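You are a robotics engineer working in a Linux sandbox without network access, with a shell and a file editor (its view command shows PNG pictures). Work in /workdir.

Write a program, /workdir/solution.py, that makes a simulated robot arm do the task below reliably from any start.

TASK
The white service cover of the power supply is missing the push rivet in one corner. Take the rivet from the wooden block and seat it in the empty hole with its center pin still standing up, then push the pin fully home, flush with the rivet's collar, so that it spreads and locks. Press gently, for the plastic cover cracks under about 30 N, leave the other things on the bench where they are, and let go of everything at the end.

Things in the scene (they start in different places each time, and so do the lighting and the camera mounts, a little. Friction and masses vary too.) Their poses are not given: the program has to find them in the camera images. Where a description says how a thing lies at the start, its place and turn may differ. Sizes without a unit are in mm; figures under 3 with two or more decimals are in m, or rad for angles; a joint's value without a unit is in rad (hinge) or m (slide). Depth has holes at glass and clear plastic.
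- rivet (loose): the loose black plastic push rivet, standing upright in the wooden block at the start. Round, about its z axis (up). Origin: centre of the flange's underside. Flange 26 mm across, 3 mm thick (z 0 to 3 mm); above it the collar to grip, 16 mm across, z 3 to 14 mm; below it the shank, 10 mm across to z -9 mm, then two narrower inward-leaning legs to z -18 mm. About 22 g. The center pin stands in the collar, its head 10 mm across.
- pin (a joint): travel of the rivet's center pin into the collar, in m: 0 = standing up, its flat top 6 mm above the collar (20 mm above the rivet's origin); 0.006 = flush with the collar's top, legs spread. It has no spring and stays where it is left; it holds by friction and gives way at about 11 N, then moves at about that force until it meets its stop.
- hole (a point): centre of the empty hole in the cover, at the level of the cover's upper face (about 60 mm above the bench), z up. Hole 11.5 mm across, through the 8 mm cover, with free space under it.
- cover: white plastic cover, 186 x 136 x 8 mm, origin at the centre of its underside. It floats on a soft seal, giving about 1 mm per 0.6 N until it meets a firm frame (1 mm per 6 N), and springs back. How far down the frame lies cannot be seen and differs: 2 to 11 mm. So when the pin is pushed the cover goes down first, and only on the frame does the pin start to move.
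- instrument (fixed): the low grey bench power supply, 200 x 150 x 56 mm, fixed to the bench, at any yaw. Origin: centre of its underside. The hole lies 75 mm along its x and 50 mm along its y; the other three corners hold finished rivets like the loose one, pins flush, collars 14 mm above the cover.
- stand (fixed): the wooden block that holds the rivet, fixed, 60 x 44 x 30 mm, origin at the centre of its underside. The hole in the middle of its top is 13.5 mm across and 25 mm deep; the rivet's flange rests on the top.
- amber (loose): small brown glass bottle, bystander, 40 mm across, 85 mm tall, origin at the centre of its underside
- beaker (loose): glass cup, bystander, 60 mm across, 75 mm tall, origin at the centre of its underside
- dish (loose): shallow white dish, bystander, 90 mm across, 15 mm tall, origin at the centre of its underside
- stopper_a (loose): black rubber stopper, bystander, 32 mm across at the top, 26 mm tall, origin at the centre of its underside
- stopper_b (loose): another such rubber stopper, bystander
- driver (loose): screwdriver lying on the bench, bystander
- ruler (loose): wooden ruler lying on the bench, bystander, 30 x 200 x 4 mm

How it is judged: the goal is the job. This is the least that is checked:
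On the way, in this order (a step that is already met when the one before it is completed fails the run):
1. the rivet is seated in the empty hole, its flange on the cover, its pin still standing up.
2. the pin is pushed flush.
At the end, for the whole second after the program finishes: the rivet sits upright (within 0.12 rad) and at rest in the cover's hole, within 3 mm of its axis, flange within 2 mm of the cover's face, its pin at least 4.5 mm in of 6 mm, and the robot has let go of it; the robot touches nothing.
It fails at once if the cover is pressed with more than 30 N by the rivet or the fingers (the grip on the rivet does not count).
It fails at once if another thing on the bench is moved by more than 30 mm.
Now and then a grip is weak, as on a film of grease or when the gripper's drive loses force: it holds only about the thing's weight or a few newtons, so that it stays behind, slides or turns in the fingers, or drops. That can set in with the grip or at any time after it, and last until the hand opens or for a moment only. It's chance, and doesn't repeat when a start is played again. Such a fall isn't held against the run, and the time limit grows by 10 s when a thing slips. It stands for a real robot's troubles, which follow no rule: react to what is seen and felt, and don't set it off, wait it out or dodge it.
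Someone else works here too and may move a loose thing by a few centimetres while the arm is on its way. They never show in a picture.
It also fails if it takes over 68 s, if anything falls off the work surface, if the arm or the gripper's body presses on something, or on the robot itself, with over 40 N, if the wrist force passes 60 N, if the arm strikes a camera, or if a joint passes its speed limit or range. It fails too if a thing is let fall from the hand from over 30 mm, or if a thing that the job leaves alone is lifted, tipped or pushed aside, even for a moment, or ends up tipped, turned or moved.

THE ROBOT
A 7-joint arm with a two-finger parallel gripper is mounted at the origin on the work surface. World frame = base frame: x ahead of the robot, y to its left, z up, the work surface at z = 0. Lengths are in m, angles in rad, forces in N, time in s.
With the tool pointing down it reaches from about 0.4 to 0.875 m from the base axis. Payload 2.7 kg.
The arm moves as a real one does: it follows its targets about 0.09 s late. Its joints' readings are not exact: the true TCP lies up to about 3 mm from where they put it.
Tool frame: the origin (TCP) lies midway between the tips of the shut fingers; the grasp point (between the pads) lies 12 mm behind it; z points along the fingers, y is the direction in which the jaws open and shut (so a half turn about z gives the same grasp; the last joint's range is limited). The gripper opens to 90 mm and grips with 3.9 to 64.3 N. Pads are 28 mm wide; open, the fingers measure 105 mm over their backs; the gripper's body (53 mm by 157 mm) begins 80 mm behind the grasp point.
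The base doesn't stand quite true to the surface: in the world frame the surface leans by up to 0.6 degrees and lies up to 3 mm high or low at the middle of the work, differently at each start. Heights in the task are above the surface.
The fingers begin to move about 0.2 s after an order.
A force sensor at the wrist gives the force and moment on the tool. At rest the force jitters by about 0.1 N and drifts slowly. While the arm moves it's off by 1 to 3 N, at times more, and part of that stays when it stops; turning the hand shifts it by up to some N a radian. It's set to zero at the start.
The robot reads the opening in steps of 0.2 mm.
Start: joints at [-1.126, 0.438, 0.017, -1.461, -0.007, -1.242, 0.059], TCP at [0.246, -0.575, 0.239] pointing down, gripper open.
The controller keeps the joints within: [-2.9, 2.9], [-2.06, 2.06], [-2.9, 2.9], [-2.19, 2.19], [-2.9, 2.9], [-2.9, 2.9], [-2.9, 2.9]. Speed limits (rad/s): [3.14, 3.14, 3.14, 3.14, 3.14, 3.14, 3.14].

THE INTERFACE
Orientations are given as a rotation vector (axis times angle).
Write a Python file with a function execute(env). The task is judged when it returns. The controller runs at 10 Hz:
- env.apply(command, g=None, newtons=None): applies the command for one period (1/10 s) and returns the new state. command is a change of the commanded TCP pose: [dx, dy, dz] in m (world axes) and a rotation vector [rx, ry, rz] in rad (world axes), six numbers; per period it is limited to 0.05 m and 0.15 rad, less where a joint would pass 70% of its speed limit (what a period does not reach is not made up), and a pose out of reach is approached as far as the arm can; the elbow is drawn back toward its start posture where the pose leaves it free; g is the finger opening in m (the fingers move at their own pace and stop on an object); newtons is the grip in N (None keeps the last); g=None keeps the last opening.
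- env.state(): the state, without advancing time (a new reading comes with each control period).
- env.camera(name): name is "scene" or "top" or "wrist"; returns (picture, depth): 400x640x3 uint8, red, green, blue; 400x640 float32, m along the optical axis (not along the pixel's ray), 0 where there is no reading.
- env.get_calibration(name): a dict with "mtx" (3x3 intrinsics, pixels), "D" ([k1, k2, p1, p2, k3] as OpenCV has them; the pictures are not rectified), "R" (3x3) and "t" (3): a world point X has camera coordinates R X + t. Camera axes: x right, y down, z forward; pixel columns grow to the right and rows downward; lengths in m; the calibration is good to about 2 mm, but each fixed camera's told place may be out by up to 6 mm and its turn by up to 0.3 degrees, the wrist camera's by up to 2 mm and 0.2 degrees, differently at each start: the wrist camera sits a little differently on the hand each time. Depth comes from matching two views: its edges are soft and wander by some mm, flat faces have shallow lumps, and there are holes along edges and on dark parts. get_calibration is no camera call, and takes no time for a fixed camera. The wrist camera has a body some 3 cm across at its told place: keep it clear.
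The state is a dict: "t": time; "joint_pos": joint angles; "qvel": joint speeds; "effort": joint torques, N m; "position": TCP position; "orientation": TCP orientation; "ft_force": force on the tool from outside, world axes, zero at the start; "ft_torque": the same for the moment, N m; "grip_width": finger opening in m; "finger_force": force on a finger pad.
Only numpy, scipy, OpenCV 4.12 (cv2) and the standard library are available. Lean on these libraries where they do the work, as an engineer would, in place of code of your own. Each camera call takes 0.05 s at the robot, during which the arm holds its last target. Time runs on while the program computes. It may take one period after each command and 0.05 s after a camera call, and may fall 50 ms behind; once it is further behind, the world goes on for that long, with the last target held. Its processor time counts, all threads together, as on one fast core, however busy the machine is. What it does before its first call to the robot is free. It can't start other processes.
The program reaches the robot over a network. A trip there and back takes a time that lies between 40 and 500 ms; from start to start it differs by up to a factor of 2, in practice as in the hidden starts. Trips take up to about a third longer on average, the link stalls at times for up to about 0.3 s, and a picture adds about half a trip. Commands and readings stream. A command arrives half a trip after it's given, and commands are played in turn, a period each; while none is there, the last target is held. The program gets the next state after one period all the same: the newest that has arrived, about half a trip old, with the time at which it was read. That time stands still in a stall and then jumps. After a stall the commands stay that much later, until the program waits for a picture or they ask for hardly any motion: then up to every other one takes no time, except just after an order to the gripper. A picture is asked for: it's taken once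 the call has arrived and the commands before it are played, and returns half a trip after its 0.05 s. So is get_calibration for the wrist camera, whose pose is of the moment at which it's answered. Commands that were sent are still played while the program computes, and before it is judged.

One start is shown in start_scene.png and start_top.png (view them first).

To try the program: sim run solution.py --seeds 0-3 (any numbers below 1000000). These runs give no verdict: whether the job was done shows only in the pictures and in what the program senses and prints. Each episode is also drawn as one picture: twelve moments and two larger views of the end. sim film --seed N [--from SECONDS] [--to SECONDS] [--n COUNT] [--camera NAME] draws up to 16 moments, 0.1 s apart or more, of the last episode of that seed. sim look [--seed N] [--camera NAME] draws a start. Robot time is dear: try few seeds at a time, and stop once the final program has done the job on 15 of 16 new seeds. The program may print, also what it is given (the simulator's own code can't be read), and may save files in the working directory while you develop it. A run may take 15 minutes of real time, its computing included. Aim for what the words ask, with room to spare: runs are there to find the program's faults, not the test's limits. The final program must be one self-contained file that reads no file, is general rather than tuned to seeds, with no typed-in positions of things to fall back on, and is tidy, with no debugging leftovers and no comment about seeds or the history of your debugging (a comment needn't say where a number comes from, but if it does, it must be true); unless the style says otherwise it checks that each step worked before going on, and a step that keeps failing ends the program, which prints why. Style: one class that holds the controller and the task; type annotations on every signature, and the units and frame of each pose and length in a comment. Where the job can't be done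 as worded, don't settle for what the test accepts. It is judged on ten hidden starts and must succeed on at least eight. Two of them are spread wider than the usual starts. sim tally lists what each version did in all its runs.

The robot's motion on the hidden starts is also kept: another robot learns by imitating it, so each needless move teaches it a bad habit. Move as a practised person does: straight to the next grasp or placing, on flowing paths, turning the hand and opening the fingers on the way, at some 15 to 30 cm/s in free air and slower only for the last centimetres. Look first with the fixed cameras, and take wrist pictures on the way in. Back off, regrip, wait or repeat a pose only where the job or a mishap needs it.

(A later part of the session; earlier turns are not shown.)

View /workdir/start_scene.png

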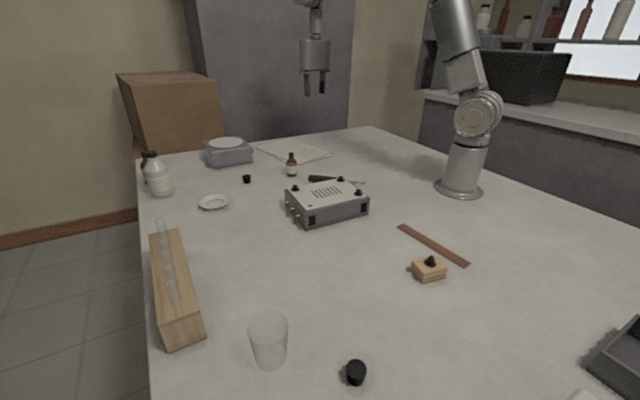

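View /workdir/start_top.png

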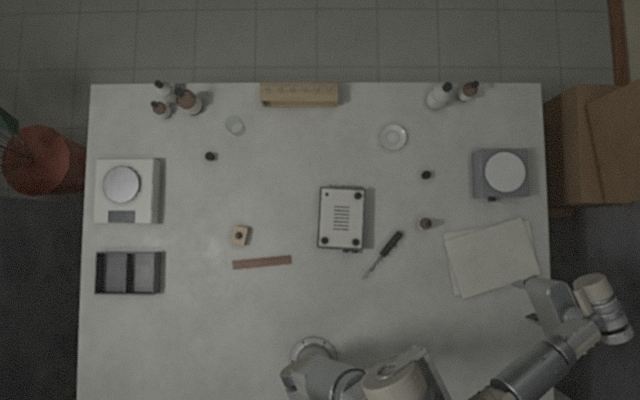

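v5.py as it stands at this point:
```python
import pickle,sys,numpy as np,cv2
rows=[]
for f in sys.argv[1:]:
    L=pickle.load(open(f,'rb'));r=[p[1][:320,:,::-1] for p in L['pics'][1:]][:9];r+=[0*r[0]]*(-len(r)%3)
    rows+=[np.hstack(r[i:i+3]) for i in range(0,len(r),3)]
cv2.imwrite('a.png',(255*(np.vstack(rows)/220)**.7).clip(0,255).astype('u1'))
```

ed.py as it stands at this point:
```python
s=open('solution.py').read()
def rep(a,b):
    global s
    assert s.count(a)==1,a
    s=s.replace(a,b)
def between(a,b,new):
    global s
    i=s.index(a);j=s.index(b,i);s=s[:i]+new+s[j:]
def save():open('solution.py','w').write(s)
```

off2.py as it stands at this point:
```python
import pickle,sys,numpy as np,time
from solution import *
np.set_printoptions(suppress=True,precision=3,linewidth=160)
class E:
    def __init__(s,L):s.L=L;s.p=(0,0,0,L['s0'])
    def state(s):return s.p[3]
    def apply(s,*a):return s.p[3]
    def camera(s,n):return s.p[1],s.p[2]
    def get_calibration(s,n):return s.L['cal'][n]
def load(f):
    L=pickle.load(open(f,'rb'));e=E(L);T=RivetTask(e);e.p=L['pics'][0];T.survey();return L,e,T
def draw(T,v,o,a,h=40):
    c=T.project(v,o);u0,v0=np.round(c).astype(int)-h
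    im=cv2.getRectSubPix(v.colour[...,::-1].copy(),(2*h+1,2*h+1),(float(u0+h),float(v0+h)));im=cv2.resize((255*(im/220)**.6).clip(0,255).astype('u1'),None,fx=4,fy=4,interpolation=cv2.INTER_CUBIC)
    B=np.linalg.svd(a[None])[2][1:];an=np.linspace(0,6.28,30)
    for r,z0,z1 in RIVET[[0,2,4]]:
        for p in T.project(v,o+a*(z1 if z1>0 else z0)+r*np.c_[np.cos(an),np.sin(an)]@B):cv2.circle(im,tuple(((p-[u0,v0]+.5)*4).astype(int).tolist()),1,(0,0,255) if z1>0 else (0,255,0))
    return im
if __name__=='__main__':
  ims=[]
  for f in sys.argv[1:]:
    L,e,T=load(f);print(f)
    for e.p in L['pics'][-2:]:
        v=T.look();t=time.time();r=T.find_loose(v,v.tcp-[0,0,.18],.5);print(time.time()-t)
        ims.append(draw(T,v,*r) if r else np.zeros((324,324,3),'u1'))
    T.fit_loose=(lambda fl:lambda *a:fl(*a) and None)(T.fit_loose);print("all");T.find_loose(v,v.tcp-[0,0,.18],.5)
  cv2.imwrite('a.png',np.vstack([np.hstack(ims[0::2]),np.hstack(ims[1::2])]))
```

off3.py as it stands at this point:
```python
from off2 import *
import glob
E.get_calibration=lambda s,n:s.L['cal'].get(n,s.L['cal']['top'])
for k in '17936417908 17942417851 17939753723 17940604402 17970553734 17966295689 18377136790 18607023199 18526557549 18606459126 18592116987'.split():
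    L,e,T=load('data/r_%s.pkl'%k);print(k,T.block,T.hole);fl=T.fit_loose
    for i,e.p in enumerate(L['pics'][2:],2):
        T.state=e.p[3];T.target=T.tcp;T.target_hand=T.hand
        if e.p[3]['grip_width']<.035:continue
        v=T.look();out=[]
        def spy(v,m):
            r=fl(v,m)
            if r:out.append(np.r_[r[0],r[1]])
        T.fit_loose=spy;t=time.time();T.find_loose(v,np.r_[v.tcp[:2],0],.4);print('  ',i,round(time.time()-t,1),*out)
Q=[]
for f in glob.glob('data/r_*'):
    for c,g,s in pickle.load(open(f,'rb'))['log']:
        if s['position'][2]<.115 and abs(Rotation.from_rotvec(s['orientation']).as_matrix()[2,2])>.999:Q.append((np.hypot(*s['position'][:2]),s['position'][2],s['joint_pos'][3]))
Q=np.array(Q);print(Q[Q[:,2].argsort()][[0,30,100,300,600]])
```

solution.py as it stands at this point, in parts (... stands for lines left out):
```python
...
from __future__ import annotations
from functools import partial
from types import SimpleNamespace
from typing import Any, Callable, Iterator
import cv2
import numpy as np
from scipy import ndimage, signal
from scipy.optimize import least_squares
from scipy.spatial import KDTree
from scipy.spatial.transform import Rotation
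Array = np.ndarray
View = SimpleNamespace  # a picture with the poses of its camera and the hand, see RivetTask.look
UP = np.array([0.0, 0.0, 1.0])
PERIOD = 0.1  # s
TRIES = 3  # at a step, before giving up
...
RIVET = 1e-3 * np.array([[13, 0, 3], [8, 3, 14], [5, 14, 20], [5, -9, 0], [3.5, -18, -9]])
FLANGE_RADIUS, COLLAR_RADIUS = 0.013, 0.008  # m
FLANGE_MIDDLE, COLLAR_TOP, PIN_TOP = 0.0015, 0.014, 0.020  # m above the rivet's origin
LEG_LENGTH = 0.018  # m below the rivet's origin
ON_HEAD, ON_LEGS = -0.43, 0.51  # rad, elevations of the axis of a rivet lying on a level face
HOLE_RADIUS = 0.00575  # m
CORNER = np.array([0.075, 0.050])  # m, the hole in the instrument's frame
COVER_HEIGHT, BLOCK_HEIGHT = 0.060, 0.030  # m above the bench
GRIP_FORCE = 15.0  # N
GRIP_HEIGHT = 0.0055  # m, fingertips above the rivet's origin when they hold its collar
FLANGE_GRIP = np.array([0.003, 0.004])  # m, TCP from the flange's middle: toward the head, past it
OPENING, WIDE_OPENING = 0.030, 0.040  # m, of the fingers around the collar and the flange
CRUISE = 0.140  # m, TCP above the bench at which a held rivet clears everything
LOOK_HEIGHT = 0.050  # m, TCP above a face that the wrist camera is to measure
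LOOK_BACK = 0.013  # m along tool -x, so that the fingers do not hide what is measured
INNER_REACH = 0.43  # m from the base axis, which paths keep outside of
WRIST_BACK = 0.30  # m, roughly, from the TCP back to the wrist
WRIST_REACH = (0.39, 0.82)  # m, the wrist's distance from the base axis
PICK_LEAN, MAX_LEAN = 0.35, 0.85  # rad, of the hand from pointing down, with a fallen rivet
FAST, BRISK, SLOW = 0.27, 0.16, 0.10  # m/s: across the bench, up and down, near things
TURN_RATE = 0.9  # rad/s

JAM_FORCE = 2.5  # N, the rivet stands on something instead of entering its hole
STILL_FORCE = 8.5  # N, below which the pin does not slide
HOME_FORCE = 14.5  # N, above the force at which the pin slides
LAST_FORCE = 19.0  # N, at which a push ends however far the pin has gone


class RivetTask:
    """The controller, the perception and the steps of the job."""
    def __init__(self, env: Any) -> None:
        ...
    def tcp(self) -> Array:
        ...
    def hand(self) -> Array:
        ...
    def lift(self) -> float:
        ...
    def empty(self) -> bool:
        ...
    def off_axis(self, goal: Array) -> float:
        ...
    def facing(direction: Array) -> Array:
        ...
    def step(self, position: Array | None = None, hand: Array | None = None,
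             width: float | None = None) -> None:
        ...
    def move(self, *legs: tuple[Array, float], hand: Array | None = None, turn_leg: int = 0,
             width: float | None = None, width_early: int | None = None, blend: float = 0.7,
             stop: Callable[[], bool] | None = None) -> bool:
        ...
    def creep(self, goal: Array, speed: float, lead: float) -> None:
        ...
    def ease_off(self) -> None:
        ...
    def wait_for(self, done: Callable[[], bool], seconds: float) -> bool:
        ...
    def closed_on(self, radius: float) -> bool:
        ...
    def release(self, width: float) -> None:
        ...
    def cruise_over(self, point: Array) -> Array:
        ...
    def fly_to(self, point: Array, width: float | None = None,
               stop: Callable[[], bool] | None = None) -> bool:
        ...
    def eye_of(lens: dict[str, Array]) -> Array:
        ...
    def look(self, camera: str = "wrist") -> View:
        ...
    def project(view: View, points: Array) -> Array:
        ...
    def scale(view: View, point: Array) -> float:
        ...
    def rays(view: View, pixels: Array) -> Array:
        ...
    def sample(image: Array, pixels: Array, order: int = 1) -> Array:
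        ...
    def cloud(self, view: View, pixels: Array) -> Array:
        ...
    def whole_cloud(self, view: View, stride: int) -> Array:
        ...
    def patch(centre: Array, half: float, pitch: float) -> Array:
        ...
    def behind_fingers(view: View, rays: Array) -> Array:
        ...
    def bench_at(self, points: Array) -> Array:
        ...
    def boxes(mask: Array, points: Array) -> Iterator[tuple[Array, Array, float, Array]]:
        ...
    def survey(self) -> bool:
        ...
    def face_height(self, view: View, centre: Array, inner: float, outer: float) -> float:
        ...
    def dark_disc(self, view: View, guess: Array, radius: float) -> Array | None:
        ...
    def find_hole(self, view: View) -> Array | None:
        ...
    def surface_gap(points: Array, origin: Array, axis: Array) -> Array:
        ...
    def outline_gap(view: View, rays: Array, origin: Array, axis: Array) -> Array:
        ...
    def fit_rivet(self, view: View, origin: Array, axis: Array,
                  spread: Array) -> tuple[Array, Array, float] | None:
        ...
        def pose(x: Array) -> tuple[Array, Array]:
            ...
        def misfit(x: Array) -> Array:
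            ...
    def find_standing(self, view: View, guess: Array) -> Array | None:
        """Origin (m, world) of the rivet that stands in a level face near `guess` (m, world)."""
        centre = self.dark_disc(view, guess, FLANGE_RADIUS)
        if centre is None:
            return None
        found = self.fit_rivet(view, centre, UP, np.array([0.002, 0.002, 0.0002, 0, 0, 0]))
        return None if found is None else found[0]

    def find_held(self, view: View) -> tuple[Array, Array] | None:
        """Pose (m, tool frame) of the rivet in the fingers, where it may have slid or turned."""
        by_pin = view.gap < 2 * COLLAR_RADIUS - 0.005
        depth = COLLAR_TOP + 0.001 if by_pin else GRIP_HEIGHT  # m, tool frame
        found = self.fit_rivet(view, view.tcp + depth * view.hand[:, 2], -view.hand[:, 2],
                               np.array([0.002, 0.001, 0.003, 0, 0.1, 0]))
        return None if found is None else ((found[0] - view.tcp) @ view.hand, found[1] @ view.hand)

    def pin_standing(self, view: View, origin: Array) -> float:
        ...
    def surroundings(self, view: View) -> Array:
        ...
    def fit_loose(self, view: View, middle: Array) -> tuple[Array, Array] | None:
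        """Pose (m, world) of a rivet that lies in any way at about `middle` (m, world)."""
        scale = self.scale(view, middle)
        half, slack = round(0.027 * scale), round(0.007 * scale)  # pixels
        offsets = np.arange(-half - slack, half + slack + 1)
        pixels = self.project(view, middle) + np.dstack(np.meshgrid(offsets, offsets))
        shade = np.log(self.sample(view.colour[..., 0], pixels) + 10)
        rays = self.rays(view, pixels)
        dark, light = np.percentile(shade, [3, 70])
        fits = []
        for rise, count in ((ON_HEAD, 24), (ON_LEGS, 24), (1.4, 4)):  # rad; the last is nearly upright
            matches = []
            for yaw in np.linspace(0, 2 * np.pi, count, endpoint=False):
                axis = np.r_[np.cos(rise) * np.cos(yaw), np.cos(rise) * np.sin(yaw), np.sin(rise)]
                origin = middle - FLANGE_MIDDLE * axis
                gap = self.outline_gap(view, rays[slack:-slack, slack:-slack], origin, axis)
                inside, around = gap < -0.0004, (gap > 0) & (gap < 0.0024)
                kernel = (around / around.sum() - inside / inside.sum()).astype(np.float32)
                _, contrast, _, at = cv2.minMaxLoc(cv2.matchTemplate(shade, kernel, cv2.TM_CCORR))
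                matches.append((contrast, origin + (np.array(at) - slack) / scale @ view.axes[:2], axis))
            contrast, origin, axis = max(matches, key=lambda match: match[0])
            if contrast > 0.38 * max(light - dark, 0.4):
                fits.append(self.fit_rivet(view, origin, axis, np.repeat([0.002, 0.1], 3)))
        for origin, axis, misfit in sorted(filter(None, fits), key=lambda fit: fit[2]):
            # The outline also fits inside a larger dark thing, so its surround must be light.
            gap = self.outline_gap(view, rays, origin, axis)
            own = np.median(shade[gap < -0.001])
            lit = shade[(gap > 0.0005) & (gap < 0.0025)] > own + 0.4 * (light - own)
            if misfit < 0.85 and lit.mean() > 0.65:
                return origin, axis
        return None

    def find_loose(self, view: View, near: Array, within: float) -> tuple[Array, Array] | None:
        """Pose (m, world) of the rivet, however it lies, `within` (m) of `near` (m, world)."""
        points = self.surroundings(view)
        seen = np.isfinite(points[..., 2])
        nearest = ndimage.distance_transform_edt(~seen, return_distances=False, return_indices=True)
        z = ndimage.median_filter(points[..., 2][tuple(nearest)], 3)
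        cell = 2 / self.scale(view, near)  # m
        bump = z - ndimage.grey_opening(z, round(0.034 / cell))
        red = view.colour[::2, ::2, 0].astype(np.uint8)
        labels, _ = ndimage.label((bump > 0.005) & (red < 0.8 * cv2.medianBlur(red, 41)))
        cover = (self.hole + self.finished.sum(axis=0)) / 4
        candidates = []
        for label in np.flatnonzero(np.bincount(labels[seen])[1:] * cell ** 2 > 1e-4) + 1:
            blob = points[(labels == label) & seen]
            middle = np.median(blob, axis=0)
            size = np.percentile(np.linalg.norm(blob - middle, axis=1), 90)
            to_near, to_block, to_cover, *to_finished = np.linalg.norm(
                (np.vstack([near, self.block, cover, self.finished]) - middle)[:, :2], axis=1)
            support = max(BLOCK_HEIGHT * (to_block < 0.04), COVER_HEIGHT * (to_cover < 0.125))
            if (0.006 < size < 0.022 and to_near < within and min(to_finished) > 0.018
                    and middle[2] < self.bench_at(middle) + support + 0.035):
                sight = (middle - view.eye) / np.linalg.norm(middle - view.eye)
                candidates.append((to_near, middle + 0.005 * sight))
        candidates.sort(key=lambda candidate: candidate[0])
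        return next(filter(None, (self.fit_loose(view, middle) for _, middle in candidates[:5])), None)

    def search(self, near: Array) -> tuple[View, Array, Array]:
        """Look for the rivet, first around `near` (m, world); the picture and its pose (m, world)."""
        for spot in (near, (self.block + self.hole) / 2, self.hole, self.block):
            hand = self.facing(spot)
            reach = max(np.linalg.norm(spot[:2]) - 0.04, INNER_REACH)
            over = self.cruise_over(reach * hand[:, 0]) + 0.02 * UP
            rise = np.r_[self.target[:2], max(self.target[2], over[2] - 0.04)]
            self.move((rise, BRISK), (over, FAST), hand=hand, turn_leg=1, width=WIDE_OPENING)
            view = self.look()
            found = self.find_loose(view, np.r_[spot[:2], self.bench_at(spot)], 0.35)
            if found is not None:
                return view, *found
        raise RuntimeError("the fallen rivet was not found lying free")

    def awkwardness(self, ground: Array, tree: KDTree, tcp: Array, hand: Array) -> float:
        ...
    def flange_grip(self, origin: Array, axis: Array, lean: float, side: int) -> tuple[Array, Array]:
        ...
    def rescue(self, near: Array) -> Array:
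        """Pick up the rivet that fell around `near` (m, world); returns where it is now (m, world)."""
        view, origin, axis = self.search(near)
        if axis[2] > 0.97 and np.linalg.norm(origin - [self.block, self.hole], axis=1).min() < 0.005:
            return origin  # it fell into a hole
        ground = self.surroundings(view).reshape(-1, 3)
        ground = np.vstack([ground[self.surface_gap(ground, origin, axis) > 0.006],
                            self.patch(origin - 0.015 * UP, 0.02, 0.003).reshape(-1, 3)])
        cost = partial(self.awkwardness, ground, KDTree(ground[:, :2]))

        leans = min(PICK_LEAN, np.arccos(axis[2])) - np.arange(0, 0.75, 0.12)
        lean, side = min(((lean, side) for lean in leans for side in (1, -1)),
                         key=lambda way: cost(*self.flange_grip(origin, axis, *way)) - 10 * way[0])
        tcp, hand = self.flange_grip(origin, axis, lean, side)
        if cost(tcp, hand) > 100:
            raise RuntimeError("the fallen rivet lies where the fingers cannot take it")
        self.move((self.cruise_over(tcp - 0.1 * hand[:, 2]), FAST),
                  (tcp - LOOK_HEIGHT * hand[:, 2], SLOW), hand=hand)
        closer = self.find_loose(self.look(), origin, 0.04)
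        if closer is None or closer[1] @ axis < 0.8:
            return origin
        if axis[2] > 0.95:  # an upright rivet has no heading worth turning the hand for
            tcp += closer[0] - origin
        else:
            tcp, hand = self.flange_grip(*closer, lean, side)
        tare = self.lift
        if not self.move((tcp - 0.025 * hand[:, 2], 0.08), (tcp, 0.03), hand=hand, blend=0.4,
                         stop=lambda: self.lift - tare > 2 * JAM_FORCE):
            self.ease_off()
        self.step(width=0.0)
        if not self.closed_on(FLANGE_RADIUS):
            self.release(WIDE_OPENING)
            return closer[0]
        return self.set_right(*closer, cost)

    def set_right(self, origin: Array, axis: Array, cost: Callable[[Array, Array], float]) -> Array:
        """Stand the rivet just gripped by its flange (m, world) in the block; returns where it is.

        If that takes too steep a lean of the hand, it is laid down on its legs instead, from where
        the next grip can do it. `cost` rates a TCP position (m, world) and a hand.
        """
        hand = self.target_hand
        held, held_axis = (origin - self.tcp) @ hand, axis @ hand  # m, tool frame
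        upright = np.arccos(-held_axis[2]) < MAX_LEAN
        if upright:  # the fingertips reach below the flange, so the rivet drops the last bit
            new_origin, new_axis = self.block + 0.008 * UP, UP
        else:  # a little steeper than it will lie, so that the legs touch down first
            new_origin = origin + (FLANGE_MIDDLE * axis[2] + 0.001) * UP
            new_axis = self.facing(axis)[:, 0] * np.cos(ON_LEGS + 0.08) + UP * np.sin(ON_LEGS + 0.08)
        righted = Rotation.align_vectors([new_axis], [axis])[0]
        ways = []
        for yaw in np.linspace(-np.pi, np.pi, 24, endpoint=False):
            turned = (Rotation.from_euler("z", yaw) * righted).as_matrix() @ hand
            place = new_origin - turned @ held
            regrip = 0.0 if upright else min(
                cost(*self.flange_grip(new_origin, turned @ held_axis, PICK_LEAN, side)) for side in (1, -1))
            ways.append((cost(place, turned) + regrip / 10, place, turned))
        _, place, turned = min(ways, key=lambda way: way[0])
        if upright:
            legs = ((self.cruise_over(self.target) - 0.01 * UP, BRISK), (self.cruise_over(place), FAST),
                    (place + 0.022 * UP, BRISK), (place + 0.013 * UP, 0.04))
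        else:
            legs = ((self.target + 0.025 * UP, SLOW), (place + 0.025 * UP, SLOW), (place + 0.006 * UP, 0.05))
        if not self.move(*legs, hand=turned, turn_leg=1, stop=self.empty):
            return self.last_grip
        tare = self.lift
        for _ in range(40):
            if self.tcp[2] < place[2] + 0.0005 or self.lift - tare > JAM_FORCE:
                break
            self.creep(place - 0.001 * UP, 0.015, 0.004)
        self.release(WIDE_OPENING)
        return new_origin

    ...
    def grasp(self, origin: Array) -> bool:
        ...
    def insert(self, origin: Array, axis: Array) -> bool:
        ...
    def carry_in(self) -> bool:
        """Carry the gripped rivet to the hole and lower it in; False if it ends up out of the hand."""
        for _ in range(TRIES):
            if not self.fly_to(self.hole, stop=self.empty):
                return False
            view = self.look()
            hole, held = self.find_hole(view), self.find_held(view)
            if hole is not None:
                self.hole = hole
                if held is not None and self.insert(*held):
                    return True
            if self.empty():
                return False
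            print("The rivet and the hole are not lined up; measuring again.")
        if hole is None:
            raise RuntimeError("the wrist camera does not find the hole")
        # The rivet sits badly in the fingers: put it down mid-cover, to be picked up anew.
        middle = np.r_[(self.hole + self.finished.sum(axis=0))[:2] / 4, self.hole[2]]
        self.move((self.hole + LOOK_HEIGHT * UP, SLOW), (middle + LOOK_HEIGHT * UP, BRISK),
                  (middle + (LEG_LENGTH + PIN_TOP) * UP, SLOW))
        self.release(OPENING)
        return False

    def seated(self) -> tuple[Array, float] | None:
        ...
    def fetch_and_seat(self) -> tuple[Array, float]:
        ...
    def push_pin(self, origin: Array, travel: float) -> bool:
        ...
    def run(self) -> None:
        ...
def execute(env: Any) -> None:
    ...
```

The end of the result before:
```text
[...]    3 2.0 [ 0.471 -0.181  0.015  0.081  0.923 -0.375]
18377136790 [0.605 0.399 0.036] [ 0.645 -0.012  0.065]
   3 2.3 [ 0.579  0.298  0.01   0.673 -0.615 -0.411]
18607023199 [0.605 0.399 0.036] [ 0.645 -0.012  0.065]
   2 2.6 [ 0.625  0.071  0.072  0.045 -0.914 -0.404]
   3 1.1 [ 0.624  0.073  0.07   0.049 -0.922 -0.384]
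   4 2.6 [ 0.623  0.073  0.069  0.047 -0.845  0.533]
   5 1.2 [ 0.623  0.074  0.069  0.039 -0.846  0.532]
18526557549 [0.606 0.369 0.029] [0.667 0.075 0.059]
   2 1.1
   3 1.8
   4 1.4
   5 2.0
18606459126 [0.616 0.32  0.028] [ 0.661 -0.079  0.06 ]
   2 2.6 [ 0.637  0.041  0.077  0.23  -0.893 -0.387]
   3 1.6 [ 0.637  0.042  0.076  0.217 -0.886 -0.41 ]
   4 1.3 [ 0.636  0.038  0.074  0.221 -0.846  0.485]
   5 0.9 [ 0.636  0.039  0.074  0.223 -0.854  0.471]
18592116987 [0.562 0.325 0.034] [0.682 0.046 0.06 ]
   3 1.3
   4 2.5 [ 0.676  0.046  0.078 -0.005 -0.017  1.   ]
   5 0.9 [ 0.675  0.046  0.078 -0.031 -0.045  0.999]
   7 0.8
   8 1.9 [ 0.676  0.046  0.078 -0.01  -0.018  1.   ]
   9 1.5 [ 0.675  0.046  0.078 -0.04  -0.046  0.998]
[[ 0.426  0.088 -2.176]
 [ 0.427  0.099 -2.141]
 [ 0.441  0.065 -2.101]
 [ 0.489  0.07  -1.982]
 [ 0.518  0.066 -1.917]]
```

```bash
cd /workdir; python3 - <<'E'
import pickle,glob,numpy as np
from scipy.spatial.transform import Rotation as Ro
np.set_printoptions(suppress=True,precision=3,linewidth=160)
Q=[]
for f in glob.glob('data/r_*'):
    for c,g,s in pickle.load(open(f,'rb'))['log']:
        R=Ro.from_rotvec(s['orientation']).as_matrix();p=s['position'];Q.append(np.r_[np.hypot(*p[:2]),p[2],R[:2,2]@p[:2]/np.hypot(*p[:2]),s['joint_pos'],int(f[7:-4]),s['t'],np.hypot(*c[:2])])
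Q=np.array(Q);print(Q[Q[:,6].argsort()][0:120:6]);print(Q[:,3:10].min(0),Q[:,3:10].max(0))
k=(Q[:,0]<.5)&(Q[:,1]<.16)&(abs(Q[:,2])<.1);A=np.c_[np.ones(k.sum()),Q[k,0]-.42,Q[k,1]-.1,Q[k,2]];x=np.linalg.lstsq(A,Q[k,6])[0];print(x,abs(A@x-Q[k,6]).max())
E
```

```text
[[ 4.262e-01  8.814e-02  6.376e-03  5.458e-01  2.353e-01  2.103e-01 -2.176e+00 -7.680e-02 -7.302e-01  1.444e-01  1.797e+10  4.742e+00  4.262e-01]
 [ 4.250e-01  8.461e-02  1.370e-04  5.785e-01  2.477e-01  1.705e-01 -2.170e+00 -6.286e-02 -7.280e-01  1.314e-01  1.797e+10  5.208e+00  4.269e-01]
 [ 4.340e-01  7.110e-02  1.945e-03  6.091e-01  2.900e-01  1.304e-01 -2.155e+00 -5.792e-02 -6.975e-01  1.199e-01  1.797e+10  5.608e+00  4.377e-01]
 [ 4.365e-01  4.055e-02  7.073e-04  6.826e-01  3.638e-01  4.177e-02 -2.154e+00 -2.630e-02 -6.235e-01  8.384e-02  1.797e+10  6.808e+00  4.383e-01]
 [ 4.408e-01  4.375e-02  4.584e-03  6.510e-01  3.562e-01  7.919e-02 -2.152e+00 -4.760e-02 -6.299e-01  1.052e-01  1.797e+10  6.100e+00  4.383e-01]
 [ 4.355e-01  4.254e-02 -4.799e-03  6.993e-01  3.642e-01  2.199e-02 -2.147e+00 -1.279e-02 -6.355e-01  7.158e-02  1.797e+10  7.208e+00  4.383e-01]
 [ 3.525e-01  1.884e-01  1.813e-03  5.322e-01  8.453e-03 -2.406e-01 -2.143e+00  2.148e-03 -9.884e-01  9.538e-02  1.794e+10  1.376e+01  3.525e-01]
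 [ 3.525e-01  1.884e-01  1.825e-03  5.321e-01  8.444e-03 -2.403e-01 -2.143e+00  2.139e-03 -9.884e-01  9.539e-02  1.794e+10  1.416e+01  3.525e-01]
 [ 3.532e-01  1.887e-01  3.418e-03  5.316e-01  8.482e-03 -2.421e-01 -2.142e+00  2.575e-03 -9.876e-01  9.488e-02  1.794e+10  1.232e+01  3.525e-01]
 [ 4.273e-01  9.943e-02 -2.449e-03  1.740e-01  2.334e-01  1.217e-01 -2.141e+00 -4.153e-02 -7.722e-01  1.078e-01  1.775e+10  7.867e+00  4.314e-01]
 [ 3.768e-01  1.566e-01  7.546e-03  5.043e-01  1.025e-01 -2.394e-01 -2.139e+00  3.196e-02 -8.960e-01  5.748e-02  1.794e+10  1.183e+01  3.603e-01]
 [ 4.012e-01  1.058e-01 -1.058e-03  4.626e-01  2.357e-01 -2.167e-01 -2.136e+00  7.079e-02 -7.771e-01  1.532e-02  1.794e+10  1.051e+01  4.022e-01]
 [ 4.024e-01  1.065e-01  2.109e-03  4.666e-01  2.341e-01 -2.138e-01 -2.136e+00  7.022e-02 -7.761e-01  2.246e-02  1.794e+10  9.900e+00  4.023e-01]
 [ 4.003e-01  1.123e-01  1.522e-03  4.608e-01  2.215e-01 -2.194e-01 -2.134e+00  6.983e-02 -7.912e-01  1.517e-02  1.794e+10  1.140e+01  3.898e-01]
 [ 4.316e-01  9.897e-02  7.224e-04  1.867e-01  2.416e-01  1.057e-01 -2.131e+00 -3.719e-02 -7.702e-01  1.026e-01  1.775e+10  8.058e+00  4.391e-01]
 [ 4.231e-01  1.670e-01  1.035e-02  1.996e-02  8.507e-02  3.776e-01 -2.122e+00 -4.113e-02 -9.306e-01  1.153e-01  1.797e+10  3.525e+00  4.233e-01]
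 [ 4.229e-01  1.694e-01  1.031e-02 -3.009e-02  8.243e-02  3.681e-01 -2.118e+00 -3.862e-02 -9.368e-01  1.003e-01  1.797e+10  3.433e+00  4.232e-01]
 [ 4.400e-01  6.232e-02  8.031e-04  3.017e-01  3.400e-01 -3.115e-02 -2.116e+00  1.614e-02 -6.846e-01  4.656e-02  1.775e+10  1.076e+01  4.409e-01]
 [ 4.362e-01  1.500e-01  1.958e-03  1.964e-01  1.354e-01  4.123e-01 -2.115e+00 -7.360e-02 -9.018e-01  1.730e-01  1.773e+10  4.158e+00  4.608e-01]
 [ 4.411e-01  8.482e-02  2.531e-03  2.272e-01  2.869e-01  5.626e-02 -2.114e+00 -2.394e-02 -7.388e-01  8.559e-02  1.775e+10  8.767e+00  4.406e-01]]
[-1.126  0.008 -0.381 -2.176 -0.696 -1.269 -1.796] [ 1.048  0.954  0.453 -1.198  0.384 -0.624  2.107]
[-2.139  2.497  0.693 -1.08 ] 0.07684326926424268
```

```bash
cd /workdir; cat > reach.py <<'E'
import numpy as np
np.set_printoptions(suppress=True,precision=3,linewidth=160)
M={'__name__':'solution'};exec(open('/workdir/solution.py').read(),M)
def execute(env):
    T=M['RivetTask'](env);T.survey();st=T.step;n=[0]
    def step(*a,**k):
        st(*a,**k);n[0]+=1
        if T.tcp[2]<.15 and n[0]%3==0:print(round(T.state['t'],1),np.hypot(*T.tcp[:2]).round(4),T.tcp[2].round(3),(T.tcp-T.target)*1e3,T.state['joint_pos'][2:5],T.hand[:2,2])
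    T.step=step
    for r,az,z in((.39,.45,.045),(.37,.05,.065)):
        p=np.array([r*np.cos(az),r*np.sin(az),z-.005]);T.fly_to(p);T.wait_for(lambda:False,.5)
        T.move((p+[0,0,.03],.08),(p+[0,0,.005],.07),blend=.5);T.wait_for(lambda:False,.8);print()
E
sim run reach.py --seeds 0
```

```text
seed 0: ran (12.96 s, 0.05 s of it while the program computed)
  peaks (forces smoothed over 0.04 s; joint_speed as a share of its limit): {'wrist_N': 1.11, 'joint_speed': 0.31}
  printed:
    3.8 0.3806 0.123 [ 2.429  3.244 23.945] [-0.181 -2.183  0.041] [0.012 0.009]
    4.1 0.3797 0.097 [1.883 2.38  6.579] [-0.319 -2.185  0.111] [0.008 0.007]
    4.4 0.3777 0.092 [0.674 0.172 1.875] [-0.333 -2.187  0.12 ] [0.003 0.002]
    4.7 0.3771 0.091 [ 0.215 -0.377  1.011] [-0.334 -2.187  0.121] [0.002 0.001]
    5.0 0.3772 0.09 [-1.93  -2.306  4.881] [-0.334 -2.187  0.122] [0.002 0.001]
    5.3 0.3805 0.077 [-6.316 -6.943 10.848] [-0.329 -2.187  0.138] [-0.002 -0.003]
    5.6 0.3892 0.058 [-1.296  0.884  9.637] [-0.321 -2.182  0.178] [-0.002  0.002]
    5.9 0.3901 0.046 [ 0.333 -0.467  0.842] [-0.354 -2.182  0.22 ] [0.001 0.   ]
    6.2 0.3903 0.046 [ 0.373 -0.164  0.834] [-0.355 -2.182  0.221] [0.002 0.001]
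    6.5 0.3902 0.046 [ 0.364 -0.241  0.844] [-0.356 -2.182  0.221] [0.002 0.001]
    
    6.8 0.3902 0.046 [ 0.37  -0.238  0.82 ] [-0.356 -2.182  0.221] [0.002 0.001]
    7.1 0.3902 0.046 [ 0.371 -0.313 -4.596] [-0.357 -2.182  0.221] [0.002 0.   ]
    7.4 0.3884 0.06 [ -1.278  -1.009 -21.346] [-0.372 -2.172  0.202] [-0.002 -0.001]
    7.7 0.3895 0.104 [ -0.444   7.232 -20.672] [-0.407 -2.135  0.149] [0.001 0.002]
    8.0 0.3809 0.137 [-0.865 41.376 -4.214] [-0.458 -2.117  0.115] [0.004 0.003]
    8.3 0.3659 0.146 [ 3.419 33.636  7.58 ] [-0.56  -2.13   0.111] [ 0.01  -0.001]
    8.6 0.3593 0.133 [ 2.021  3.486 17.754] [-0.613 -2.149  0.154] [0.008 0.003]
    8.9 0.3569 0.112 [-0.114 -0.369  1.774] [-0.621 -2.168  0.201] [ 0.    -0.001]
    9.2 0.3572 0.111 [ 0.216 -0.363  0.873] [-0.622 -2.169  0.205] [ 0.002 -0.   ]
    9.5 0.3571 0.111 [ 0.101 -0.361  0.803] [-0.622 -2.169  0.205] [ 0.002 -0.   ]
    9.8 0.3572 0.111 [-2.71   0.365  5.209] [-0.622 -2.169  0.206] [0.002 0.   ]
    10.1 0.3606 0.102 [-8.519 -2.234 14.965] [-0.615 -2.169  0.23 ] [ 0.001 -0.001]
    10.4 0.3693 0.081 [-0.646 -1.211 12.582] [-0.585 -2.169  0.281] [ 0.001 -0.001]
    10.7 0.3725 0.067 [2.449 1.319 1.997] [-0.585 -2.171  0.326] [0.004 0.001]
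    11.0 0.3706 0.066 [0.545 1.317 0.538] [-0.585 -2.175  0.33 ] [0.001 0.001]
    11.3 0.3702 0.066 [ 0.171 -0.138  0.709] [-0.588 -2.175  0.33 ] [0.001 0.   ]
seed 0 drawn, picture: /workdir/pics/film_38_0.png
1 run
```

```bash
cd /workdir; python3 - <<'E'
s=open('dev.py').read()
s=s.replace("def execute(env):","""T=M['RivetTask'];from scipy.spatial.transform import Rotation as Ro
def spy(n):
    f=getattr(T,n)
    def w(self,*a):
        r=f(self,*a);print(' %.1f'%self.state['t'],n,r[1:] if n=='search' else r);return r
    setattr(T,n,w)
if 'tilt' in cfg or 'pin' in cfg:
    g0=T.grasp;first=[1]
    def grasp(self,o):
        if not first:return g0(self,o)
        first.pop()
        if 'pin' in cfg:
            g0(self,o+[0,0,cfg['pin']]);print('inject pin',self.state['grip_width']);return True
        a=cfg['tilt']*rng.choice([-1,1]);print('inject tilt',a)
        self.move((o+[0,0,.04],.05),hand=Ro.from_rotvec(self.target_hand[:,1]*a).as_matrix()@self.target_hand)
        return g0(self,o+[0,0,.002])
    T.grasp=grasp
for n in('find_held','insert','seated','search','set_right','push_pin'):spy(n)
def execute(env):""")
open('dev.py','w').write(s)
E
echo '{"tilt":0.3}' > cfg.json; sim run dev.py --seeds 25-26; echo '{"pin":0.0095}' > cfg.json; sim run dev.py --seeds 27; echo '{"drop":[7,20]}' > cfg.json; sim run dev.py --seeds 28-31
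```

```text
seed 25: ran (22.31 s, 0.05 s of it while the program computed)
  peaks (forces smoothed over 0.04 s; joint_speed as a share of its limit): {'wrist_N': 16.8, 'joint_speed': 0.37}
  printed:
    inject tilt -0.3
     11.1 find_held (array([ 0.0029, -0.0009,  0.0078]), array([-0.2902,  0.    , -0.957 ]))
     14.7 insert True
     16.1 seated (array([ 0.6371, -0.1162,  0.0591]), 0.00632640958729822)
    The rivet is seated; its pin stands 6.3 mm out.
     21.0 seated (array([ 0.6365, -0.1159,  0.0587]), 0.0012097926806488909)
     21.0 push_pin True
    The pin is flush.
    data/r_19133998823.pkl 
seed 26: ran (21.83 s)
  peaks (forces smoothed over 0.04 s; joint_speed as a share of its limit): {'wrist_N': 19.96, 'joint_speed': 0.46}
  printed:
    inject tilt 0.3
     10.8 find_held (array([ 0.0011, -0.    ,  0.0083]), array([ 0.2074,  0.    , -0.9782]))
     14.4 insert True
     16.0 seated (array([0.4162, 0.1149, 0.0567]), 0.006254019296342823)
    The rivet is seated; its pin stands 6.3 mm out.
     20.5 seated (array([0.4149, 0.1159, 0.0565]), 0.0009035556816118836)
     20.5 push_pin True
    The pin is flush.
    data/r_19133377060.pkl 
seed 25 drawn, picture: /workdir/pics/film_40_25.png
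seed 26 drawn, picture: /workdir/pics/film_40_26.png
2 run
seed 27: ran (20.77 s, 0.05 s of it while the program computed)
  peaks (forces smoothed over 0.04 s; joint_speed as a share of its limit): {'wrist_N': 16.09, 'joint_speed': 0.18}
  printed:
    inject pin 0.008756
     10.2 find_held (array([0.0019, 0.0016, 0.0144]), array([ 0.0423,  0.    , -0.9991]))
     13.4 insert True
     14.7 seated (array([ 0.5997, -0.0015,  0.0603]), 0.0063307758335271035)
    The rivet is seated; its pin stands 6.3 mm out.
     19.4 seated (array([ 0.5993, -0.0012,  0.0602]), 0.0006376318113594567)
     19.4 push_pin True
    The pin is flush.
    data/r_19187212701.pkl 
seed 27 drawn, picture: /workdir/pics/film_41_27.png
1 run
seed 28: ran (55.19 s, 1.02 s of it while the program computed)
  peaks (forces smoothed over 0.04 s; joint_speed as a share of its limit): {'wrist_N': 21.96, 'joint_speed': 0.57}
  printed:
    inject drop at 15
    The rivet is out of the fingers.
    The rivet is in neither hole; picking it up.
     11.1 search (array([0.5032, 0.1785, 0.0125]), array([ 0.2852,  0.8727, -0.3962]))
     21.4 set_right [0.5024 0.1782 0.0137]
    The rivet is in neither hole; picking it up.
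     24.3 search (array([0.5018, 0.1779, 0.0098]), array([ 0.809 , -0.3248,  0.49  ]))
     36.0 set_right [0.4892 0.3215 0.0387]
     43.2 find_held (array([-0.0008, -0.0005,  0.0064]), array([-0.0037, -0.    , -1.    ]))
     47.4 insert True
     49.0 seated (array([0.5536, 0.0022, 0.06  ]), 0.006259047174269094)
    The rivet is seated; its pin stands 6.3 mm out.
     53.8 seated (array([0.5529, 0.0019, 0.0599]), 0.001134442496172448)
     53.8 push_pin True
    The pin is flush.
    data/r_19346001427.pkl weak
seed 29: ran (27.85 s, 1.82 s of it while the program computed)
  peaks (forces smoothed over 0.04 s; joint_speed as a share of its limit): {'wrist_N': 3.04, 'joint_speed': 0.2}
  printed:
    inject drop at 19
    The rivet is out of the fingers.
    The rivet is in neither hole; picking it up.
     11.2 search (array([0.6416, 0.0117, 0.0721]), array([ 0.2779, -0.8721, -0.4027]))
    The rivet is in neither hole; picking it up.
     18.4 search (array([0.6419, 0.0091, 0.0737]), array([ 0.2798, -0.8728, -0.4   ]))
    The rivet is in neither hole; picking it up.
     26.1 search (array([0.5538, 0.1054, 0.0462]), array([-0.8099,  0.3911, -0.4371]))
    Stopped: the fallen rivet lies where the fingers cannot take it.
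    data/r_19264184501.pkl 
seed 30: ran (9.87 s, 0.29 s of it while the program computed)
  peaks (forces smoothed over 0.04 s; joint_speed as a share of its limit): {'wrist_N': 5.08, 'joint_speed': 0.14}
  printed:
    inject drop at 14
    The rivet is out of the fingers.
    The rivet is in neither hole; picking it up.
     8.3 search (array([ 0.4719, -0.2125,  0.0115]), array([ 0.2574,  0.8698, -0.4209]))
    Stopped: the fallen rivet lies where the fingers cannot take it.
    data/r_19220226628.pkl 
seed 31: ran (54.87 s, 0.97 s of it while the program computed)
  peaks (forces smoothed over 0.04 s; joint_speed as a share of its limit): {'wrist_N': 17.27, 'joint_speed': 0.53}
  printed:
    inject drop at 19
    The rivet is out of the fingers.
    The rivet is in neither hole; picking it up.
     10.8 search (array([ 0.6874, -0.0547,  0.012 ]), array([ 0.0727, -0.9204, -0.3842]))
     20.9 set_right [ 0.684  -0.0507  0.0123]
    The rivet is in neither hole; picking it up.
     24.4 search (array([ 0.6835, -0.053 ,  0.0093]), array([ 0.1042, -0.8715,  0.4792]))
     36.1 set_right [0.4837 0.1802 0.0373]
     43.9 find_held (array([-0.0009,  0.002 ,  0.0063]), array([-0.0274,  0.    , -0.9996]))
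     47.2 insert True
     48.5 seated (array([ 0.6433, -0.1357,  0.0593]), 0.006347665939397172)
    The rivet is seated; its pin stands 6.3 mm out.
     53.5 seated (array([ 0.6428, -0.1356,  0.0588]), 0.0008516896742055951)
     53.5 push_pin True
    The pin is flush.
    data/r_19324018211.pkl 
seed 28 drawn, picture: /workdir/pics/film_45_28.png
seed 29 drawn, picture: /workdir/pics/film_45_29.png
seed 30 drawn, picture: /workdir/pics/film_45_30.png
seed 31 drawn, picture: /workdir/pics/film_45_31.png
4 run
```

```bash
cd /workdir; python3 v5.py data/r_19264184501.pkl data/r_19220226628.pkl; python3 - <<'E'
import pickle,numpy as np
for k in('19346001427','19133377060'):
  L=pickle.load(open('/workdir/data/r_%s.pkl'%k,'rb'))
  i=np.argmax([np.linalg.norm(s['ft_force']) for c,g,s in L['log']])
  for c,g,s in L['log'][i-14:i+3]:print(round(s['t'],2),(c[2]*1e3).round(1),(s['position'][2]*1e3).round(1),s['ft_force'].round(1),round(s['finger_force'],1))
E
```

View /workdir/a.png

```text
34.44 45.6 48.5 [-0.3 -0.1 -0.3] 15.0
34.53 44.5 47.9 [-0.4 -0.1 -0.2] 15.0
34.63 43.9 47.3 [-0.5 -0.4  0.1] 15.0
34.74 43.3 46.3 [-0.2 -0.4  0.1] 15.0
34.84 42.3 45.2 [-0.3 -0.4 -0.2] 15.0
34.93 41.2 44.7 [-0.2 -0.2 -0.1] 15.0
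35.04 40.7 44.0 [-0.3 -0.1 -0.2] 15.0
35.14 40.0 43.0 [-0.8 -0.3  0.1] 15.0
35.24 39.0 42.0 [-0.5 -0.1  0.1] 15.0
35.33 38.0 41.4 [-0.3 -0.   0. ] 15.0
35.44 37.7 40.7 [-0.8  0.  -0.3] 15.0
35.49 37.7 40.3 [-4.2  1.1  4.8] 17.5
35.63 37.7 40.0 [-13.6   1.5  15.7] 22.8
35.74 37.7 39.9 [-14.7   0.9  16.5] 23.2
35.84 37.7 39.9 [-15.    0.4  16.7] 23.3
35.94 37.7 39.9 [-14.9  -0.2  16.6] 23.3
36.04 37.7 40.3 [-1.8  2.1  5.6] 2.9
17.89 61.8 66.1 [-3.9  2.2 10.9] 5.7
17.99 61.4 64.7 [-4.   2.3 10.8] 5.7
18.09 61.2 63.5 [-3.7  2.5 11.1] 5.7
18.19 61.0 62.9 [-3.9  2.6 10.6] 5.6
18.29 60.8 62.7 [-4.   2.3 10.8] 5.5
18.39 60.6 62.5 [-3.9  2.5 10.7] 5.5
18.49 60.4 62.3 [-4.   2.3 10.6] 5.5
18.59 60.2 62.1 [-3.9  2.2 10.6] 5.5
18.68 60.0 61.9 [-3.9  2.2 10.6] 5.5
18.79 59.8 61.8 [-4.1  2.1 12.3] 6.3
18.89 59.6 61.7 [-4.5  2.1 14.1] 7.2
18.99 59.4 61.6 [-5.1  2.1 15.9] 8.1
19.09 62.1 61.6 [-5.5  2.2 17.8] 9.1
19.18 62.2 61.5 [-5.6  2.1 18.6] 9.5
19.29 63.5 61.5 [-5.8  1.9 18.8] 9.5
19.38 67.5 61.5 [-5.9  2.1 18.7] 9.5
19.49 74.4 61.7 [-2.2  4.1 12. ] 6.3
```

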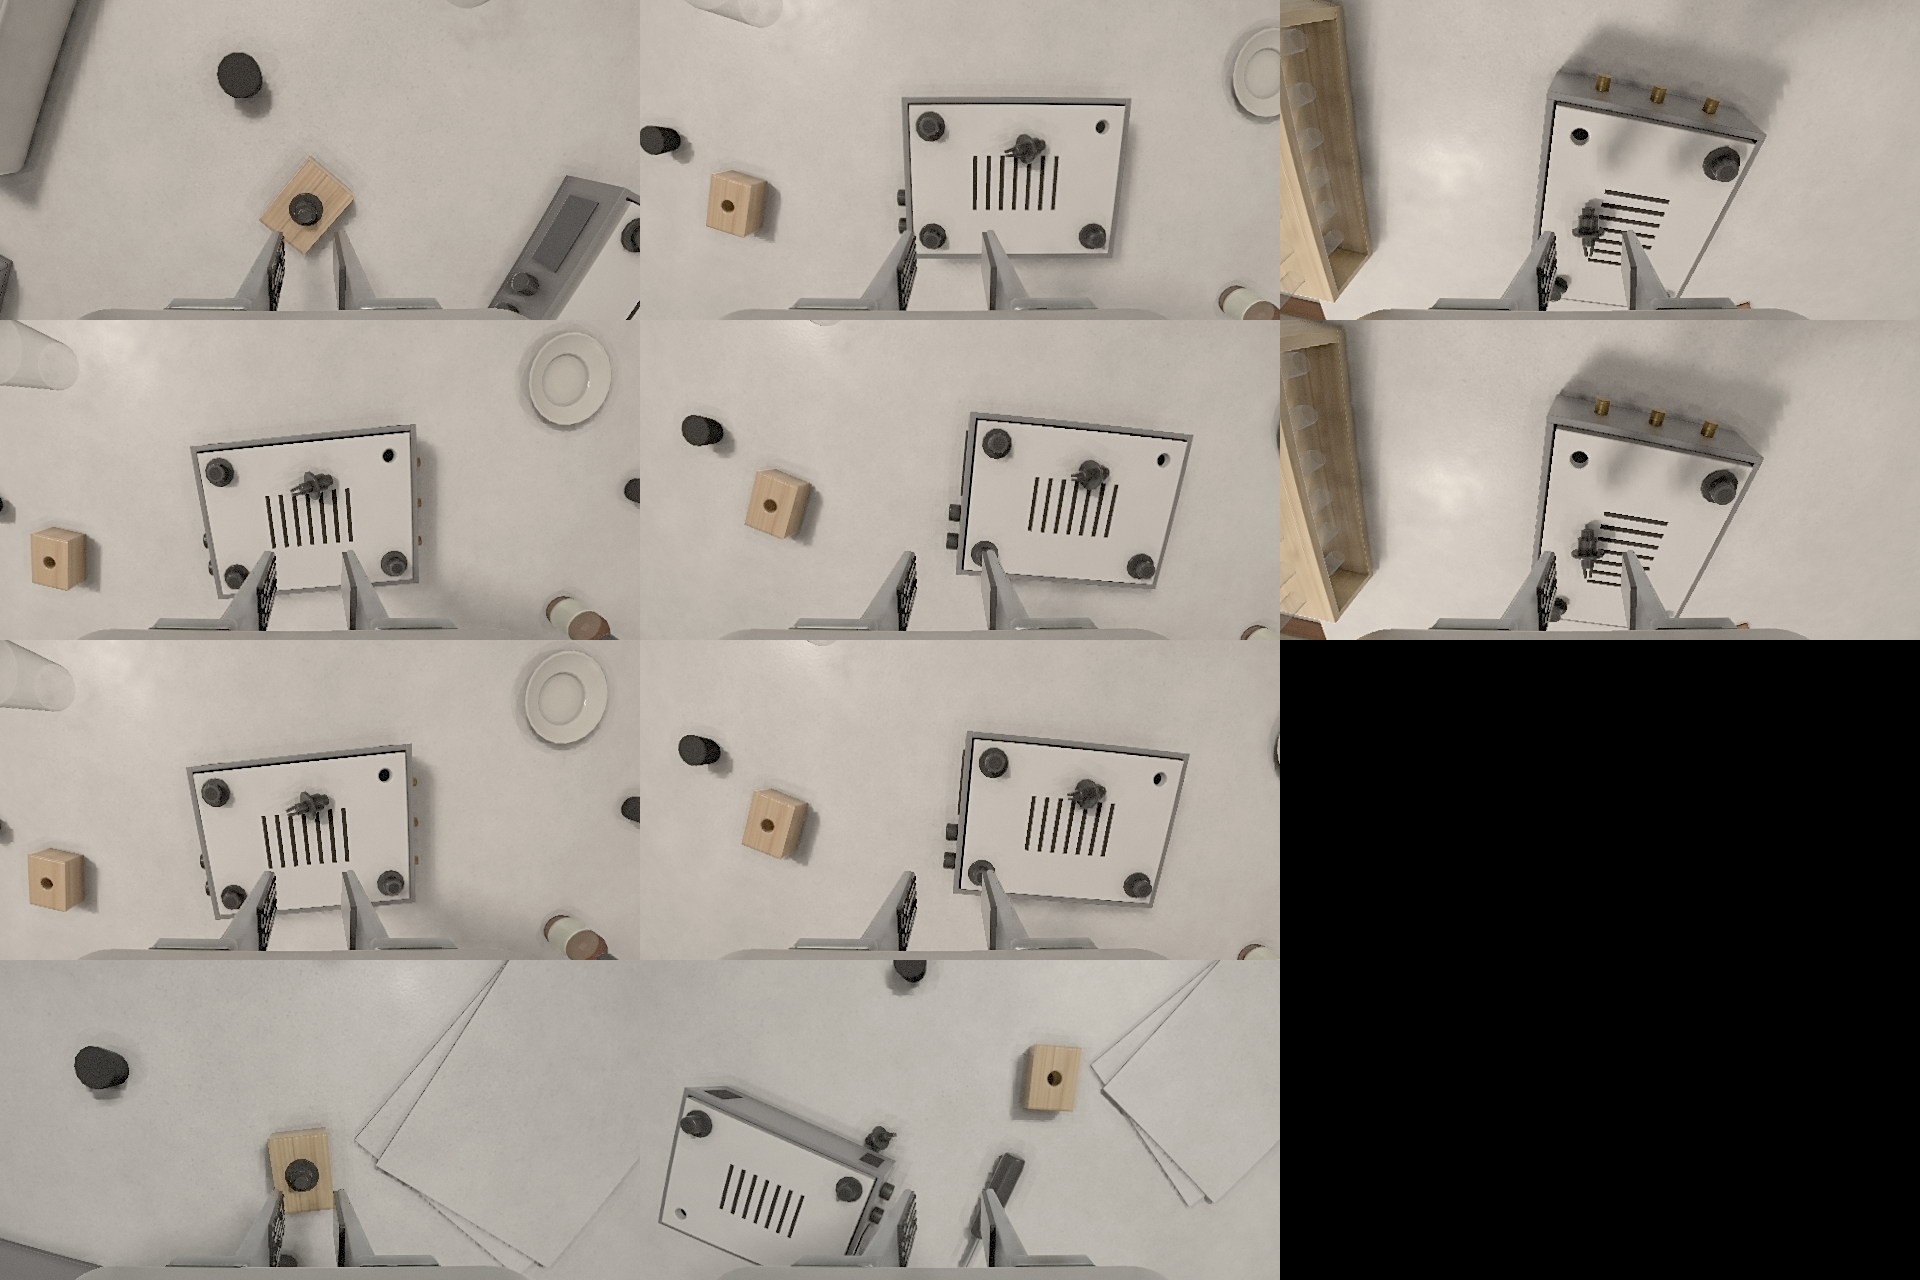

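```bash
cd /workdir; cat > edit8.py <<'E'
from ed import *
rep("if misfit < 0.85 and lit.mean() > 0.65:","if misfit < 0.95 and lit.mean() > 0.55:")
between("            support = max(BLOCK","                sight =","""            height = middle[2] - self.bench_at(middle)
            supported = ((0 < height < 0.028 and to_block > 0.018)
                         or (0 < height - BLOCK_HEIGHT < 0.032 and to_block < 0.04)
                         or (0 < height - COVER_HEIGHT < 0.032 and to_cover < 0.125))
            if supported and 0.006 < size < 0.022 and to_near < within and min(to_finished) > 0.018:
""")
rep("""        closer = self.find_loose(self.look(), origin, 0.04)
        if closer is None or closer[1] @ axis < 0.8:
            return origin
""","""        view = self.look()
        closer = self.find_loose(view, origin, 0.04) or self.fit_rivet(view, origin, axis, LOOSE_SPREAD)
        if closer is None or closer[1] @ axis < 0.8:
            return origin
        closer = closer[:2]
""")
rep("axis, np.repeat([0.002, 0.1], 3))","axis, LOOSE_SPREAD)")
rep("\nJAM_FORCE =","""
# How far a guess of the rivet's pose may be off: along (m) and about (rad) the tool's axes.
STANDING_SPREAD = np.array([0.002, 0.002, 0.0002, 0.0, 0.0, 0.0])
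HELD_SPREAD = np.array([0.002, 0.001, 0.003, 0.0, 0.1, 0.0])
LOOSE_SPREAD = np.array([0.002, 0.002, 0.002, 0.1, 0.1, 0.1])

JAM_FORCE =""")
rep("UP, np.array([0.002, 0.002, 0.0002, 0, 0, 0]))","UP, STANDING_SPREAD)")
rep("""-view.hand[:, 2],
                               np.array([0.002, 0.001, 0.003, 0, 0.1, 0]))""","-view.hand[:, 2], HELD_SPREAD)")
rep("""            if self.tcp[2] < place[2] + 0.0005 or self.lift - tare > JAM_FORCE:
                break
            self.creep(place - 0.001 * UP, 0.015, 0.004)
""","""            if self.tcp[2] < place[2] + 0.0005 or self.lift - tare > JAM_FORCE:
                break
            self.creep(place - 0.0005 * UP, 0.015, 0.0036)
        self.ease_off()
""")
save()
E
python3 edit8.py; sed -i "s/18592116987'/18592116987 19264184501 19220226628 19346001427 19324018211'/; /^Q=\[\]/,\$d" off3.py; OMP_NUM_THREADS=1 python3 off3.py
cat > off4.py <<'E'
from off2 import *
import glob
E.get_calibration=lambda s,n:s.L['cal'].get(n,s.L['cal']['top'])
A=[];B=[]
for f in sorted(glob.glob('data/r_*'))[4:]:
    L,e,T=load(f);e.p=L['pics'][-1];T.state=e.p[3];T.target=T.tcp;T.target_hand=T.hand
    if e.p[3]['grip_width']>.002:continue
    v=T.look();out=[]
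    for g in [T.hole,*T.finished]:
        u=T.project(v,g)
        o=T.find_standing(v,g) if 50<u[0]<590 and 40<u[1]<240 else None
        out.append(np.nan if o is None else T.pin_standing(v,o)*1e3)
    A.append(out[0]);B+=out[1:]
print(np.array(A),np.nanmean(A),np.nanstd(A),np.nanmean(B),np.nanstd(B),np.nanmax(B))
E
python3 off4.py
```

```text
17936417908 [0.371 0.368 0.037] [0.553 0.01  0.066]
   2 0.9 [ 0.441  0.281  0.01  -0.72  -0.436  0.54 ]
   3 1.1 [ 0.441  0.28   0.01  -0.729 -0.424  0.537] [ 0.396  0.348  0.013 -0.446 -0.779 -0.44 ]
17942417851 [0.42  0.405 0.026] [0.408 0.086 0.058]
   3 0.7 [ 0.281  0.171  0.007  0.011 -0.85   0.527]
   4 0.7 [ 0.281  0.171  0.007  0.03  -0.844  0.536]
17939753723 [0.608 0.37  0.025] [0.627 0.044 0.053]
   2 0.8 [0.606 0.234 0.01  0.217 0.813 0.54 ]
   3 1.5 [0.606 0.234 0.01  0.222 0.8   0.558]
17940604402 [0.546 0.32  0.028] [ 0.688 -0.01   0.061]
   2 1.2 [ 0.58   0.24   0.011 -0.375  0.748  0.548] [0.614 0.347 0.015 0.29  0.801 0.524]
   3 1.2 [ 0.58   0.24   0.011 -0.377  0.747  0.548]
17970553734 [0.347 0.269 0.034] [ 0.543 -0.108  0.061]
   3 0.8 [0.527 0.099 0.015 0.587 0.657 0.473]
   4 0.8 [0.527 0.099 0.015 0.593 0.652 0.473]
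17966295689 [ 0.465 -0.283  0.028] [0.486 0.001 0.06 ]
   2 1.5 [ 0.471 -0.181  0.015  0.094  0.917 -0.389]
   3 1.6 [ 0.471 -0.181  0.015  0.081  0.923 -0.375]
18377136790 [0.605 0.399 0.036] [ 0.645 -0.012  0.065]
   3 1.6 [ 0.579  0.298  0.01   0.673 -0.615 -0.411]
18607023199 [0.605 0.399 0.036] [ 0.645 -0.012  0.065]
   2 2.5 [ 0.625  0.071  0.072  0.045 -0.914 -0.404]
   3 0.9 [ 0.624  0.073  0.07   0.049 -0.922 -0.384]
   4 2.4 [ 0.623  0.073  0.069  0.047 -0.845  0.533]
   5 0.9 [ 0.623  0.074  0.069  0.039 -0.846  0.532]
18526557549 [0.606 0.369 0.029] [0.667 0.075 0.059]
   2 0.8
   3 1.0
   4 1.2 [ 0.65   0.302  0.016 -0.01  -0.217  0.976]
   5 1.0
18606459126 [0.616 0.32  0.028] [ 0.661 -0.079  0.06 ]
   2 1.5 [ 0.637  0.041  0.077  0.23  -0.893 -0.387]
   3 1.6 [ 0.637  0.042  0.076  0.217 -0.886 -0.41 ]
   4 1.0 [ 0.636  0.038  0.074  0.221 -0.846  0.485]
   5 1.0 [ 0.636  0.039  0.074  0.223 -0.854  0.471]
18592116987 [0.562 0.325 0.034] [0.682 0.046 0.06 ]
   3 1.4
   4 2.0 [ 0.676  0.046  0.078 -0.005 -0.017  1.   ]
   5 0.8 [ 0.675  0.046  0.078 -0.031 -0.045  0.999]
   7 1.0
   8 1.8 [ 0.676  0.046  0.078 -0.01  -0.018  1.   ]
   9 0.9 [ 0.675  0.046  0.078 -0.04  -0.046  0.998]
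19264184501 [0.548 0.304 0.023] [ 0.674 -0.055  0.056]
   2 0.6 [ 0.642  0.012  0.072  0.278 -0.872 -0.403]
   3 0.6 [ 0.641  0.014  0.072  0.276 -0.883 -0.38 ]
   4 0.6
   5 0.8 [ 0.642  0.009  0.074  0.278 -0.873 -0.4  ]
   6 0.9
   7 1.5 [ 0.41  -0.338  0.025  0.523  0.108  0.846]
   8 1.0 [ 0.641  0.011  0.073  0.278 -0.874 -0.399]
19220226628 [ 0.435 -0.393  0.024] [ 0.517 -0.012  0.052]
   2 1.1 [ 0.472 -0.213  0.011  0.257  0.87  -0.421]
19346001427 [0.487 0.327 0.032] [0.554 0.006 0.062]
   2 0.9 [ 0.503  0.179  0.013  0.285  0.873 -0.396]
   3 1.5 [ 0.502  0.178  0.013  0.281  0.851 -0.445]
   4 0.7 [ 0.502  0.178  0.01   0.809 -0.325  0.49 ]
   5 1.0 [ 0.5    0.178  0.011  0.828 -0.312  0.466]
19324018211 [0.491 0.183 0.032] [ 0.65  -0.133  0.062]
   2 1.7 [ 0.687 -0.055  0.012  0.071 -0.92  -0.385]
   3 0.8 [ 0.684 -0.051  0.012  0.052 -0.911 -0.408]
   4 1.7 [ 0.684 -0.053  0.009  0.104 -0.872  0.479] [ 0.637 -0.363  0.017  0.05   0.928  0.368]
   5 1.0 [ 0.681 -0.049  0.01   0.094 -0.87   0.483]
[0.983 0.901 1.18  1.004 1.076 0.935 0.993 1.067 0.793 0.955 1.126 0.888 0.861 0.986 1.11  0.904 1.242 0.675 0.845 1.153] 0.9839358551161649 0.13738262594403525 0.8090078213003431 0.14717569174111642 1.1702588466076715
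```

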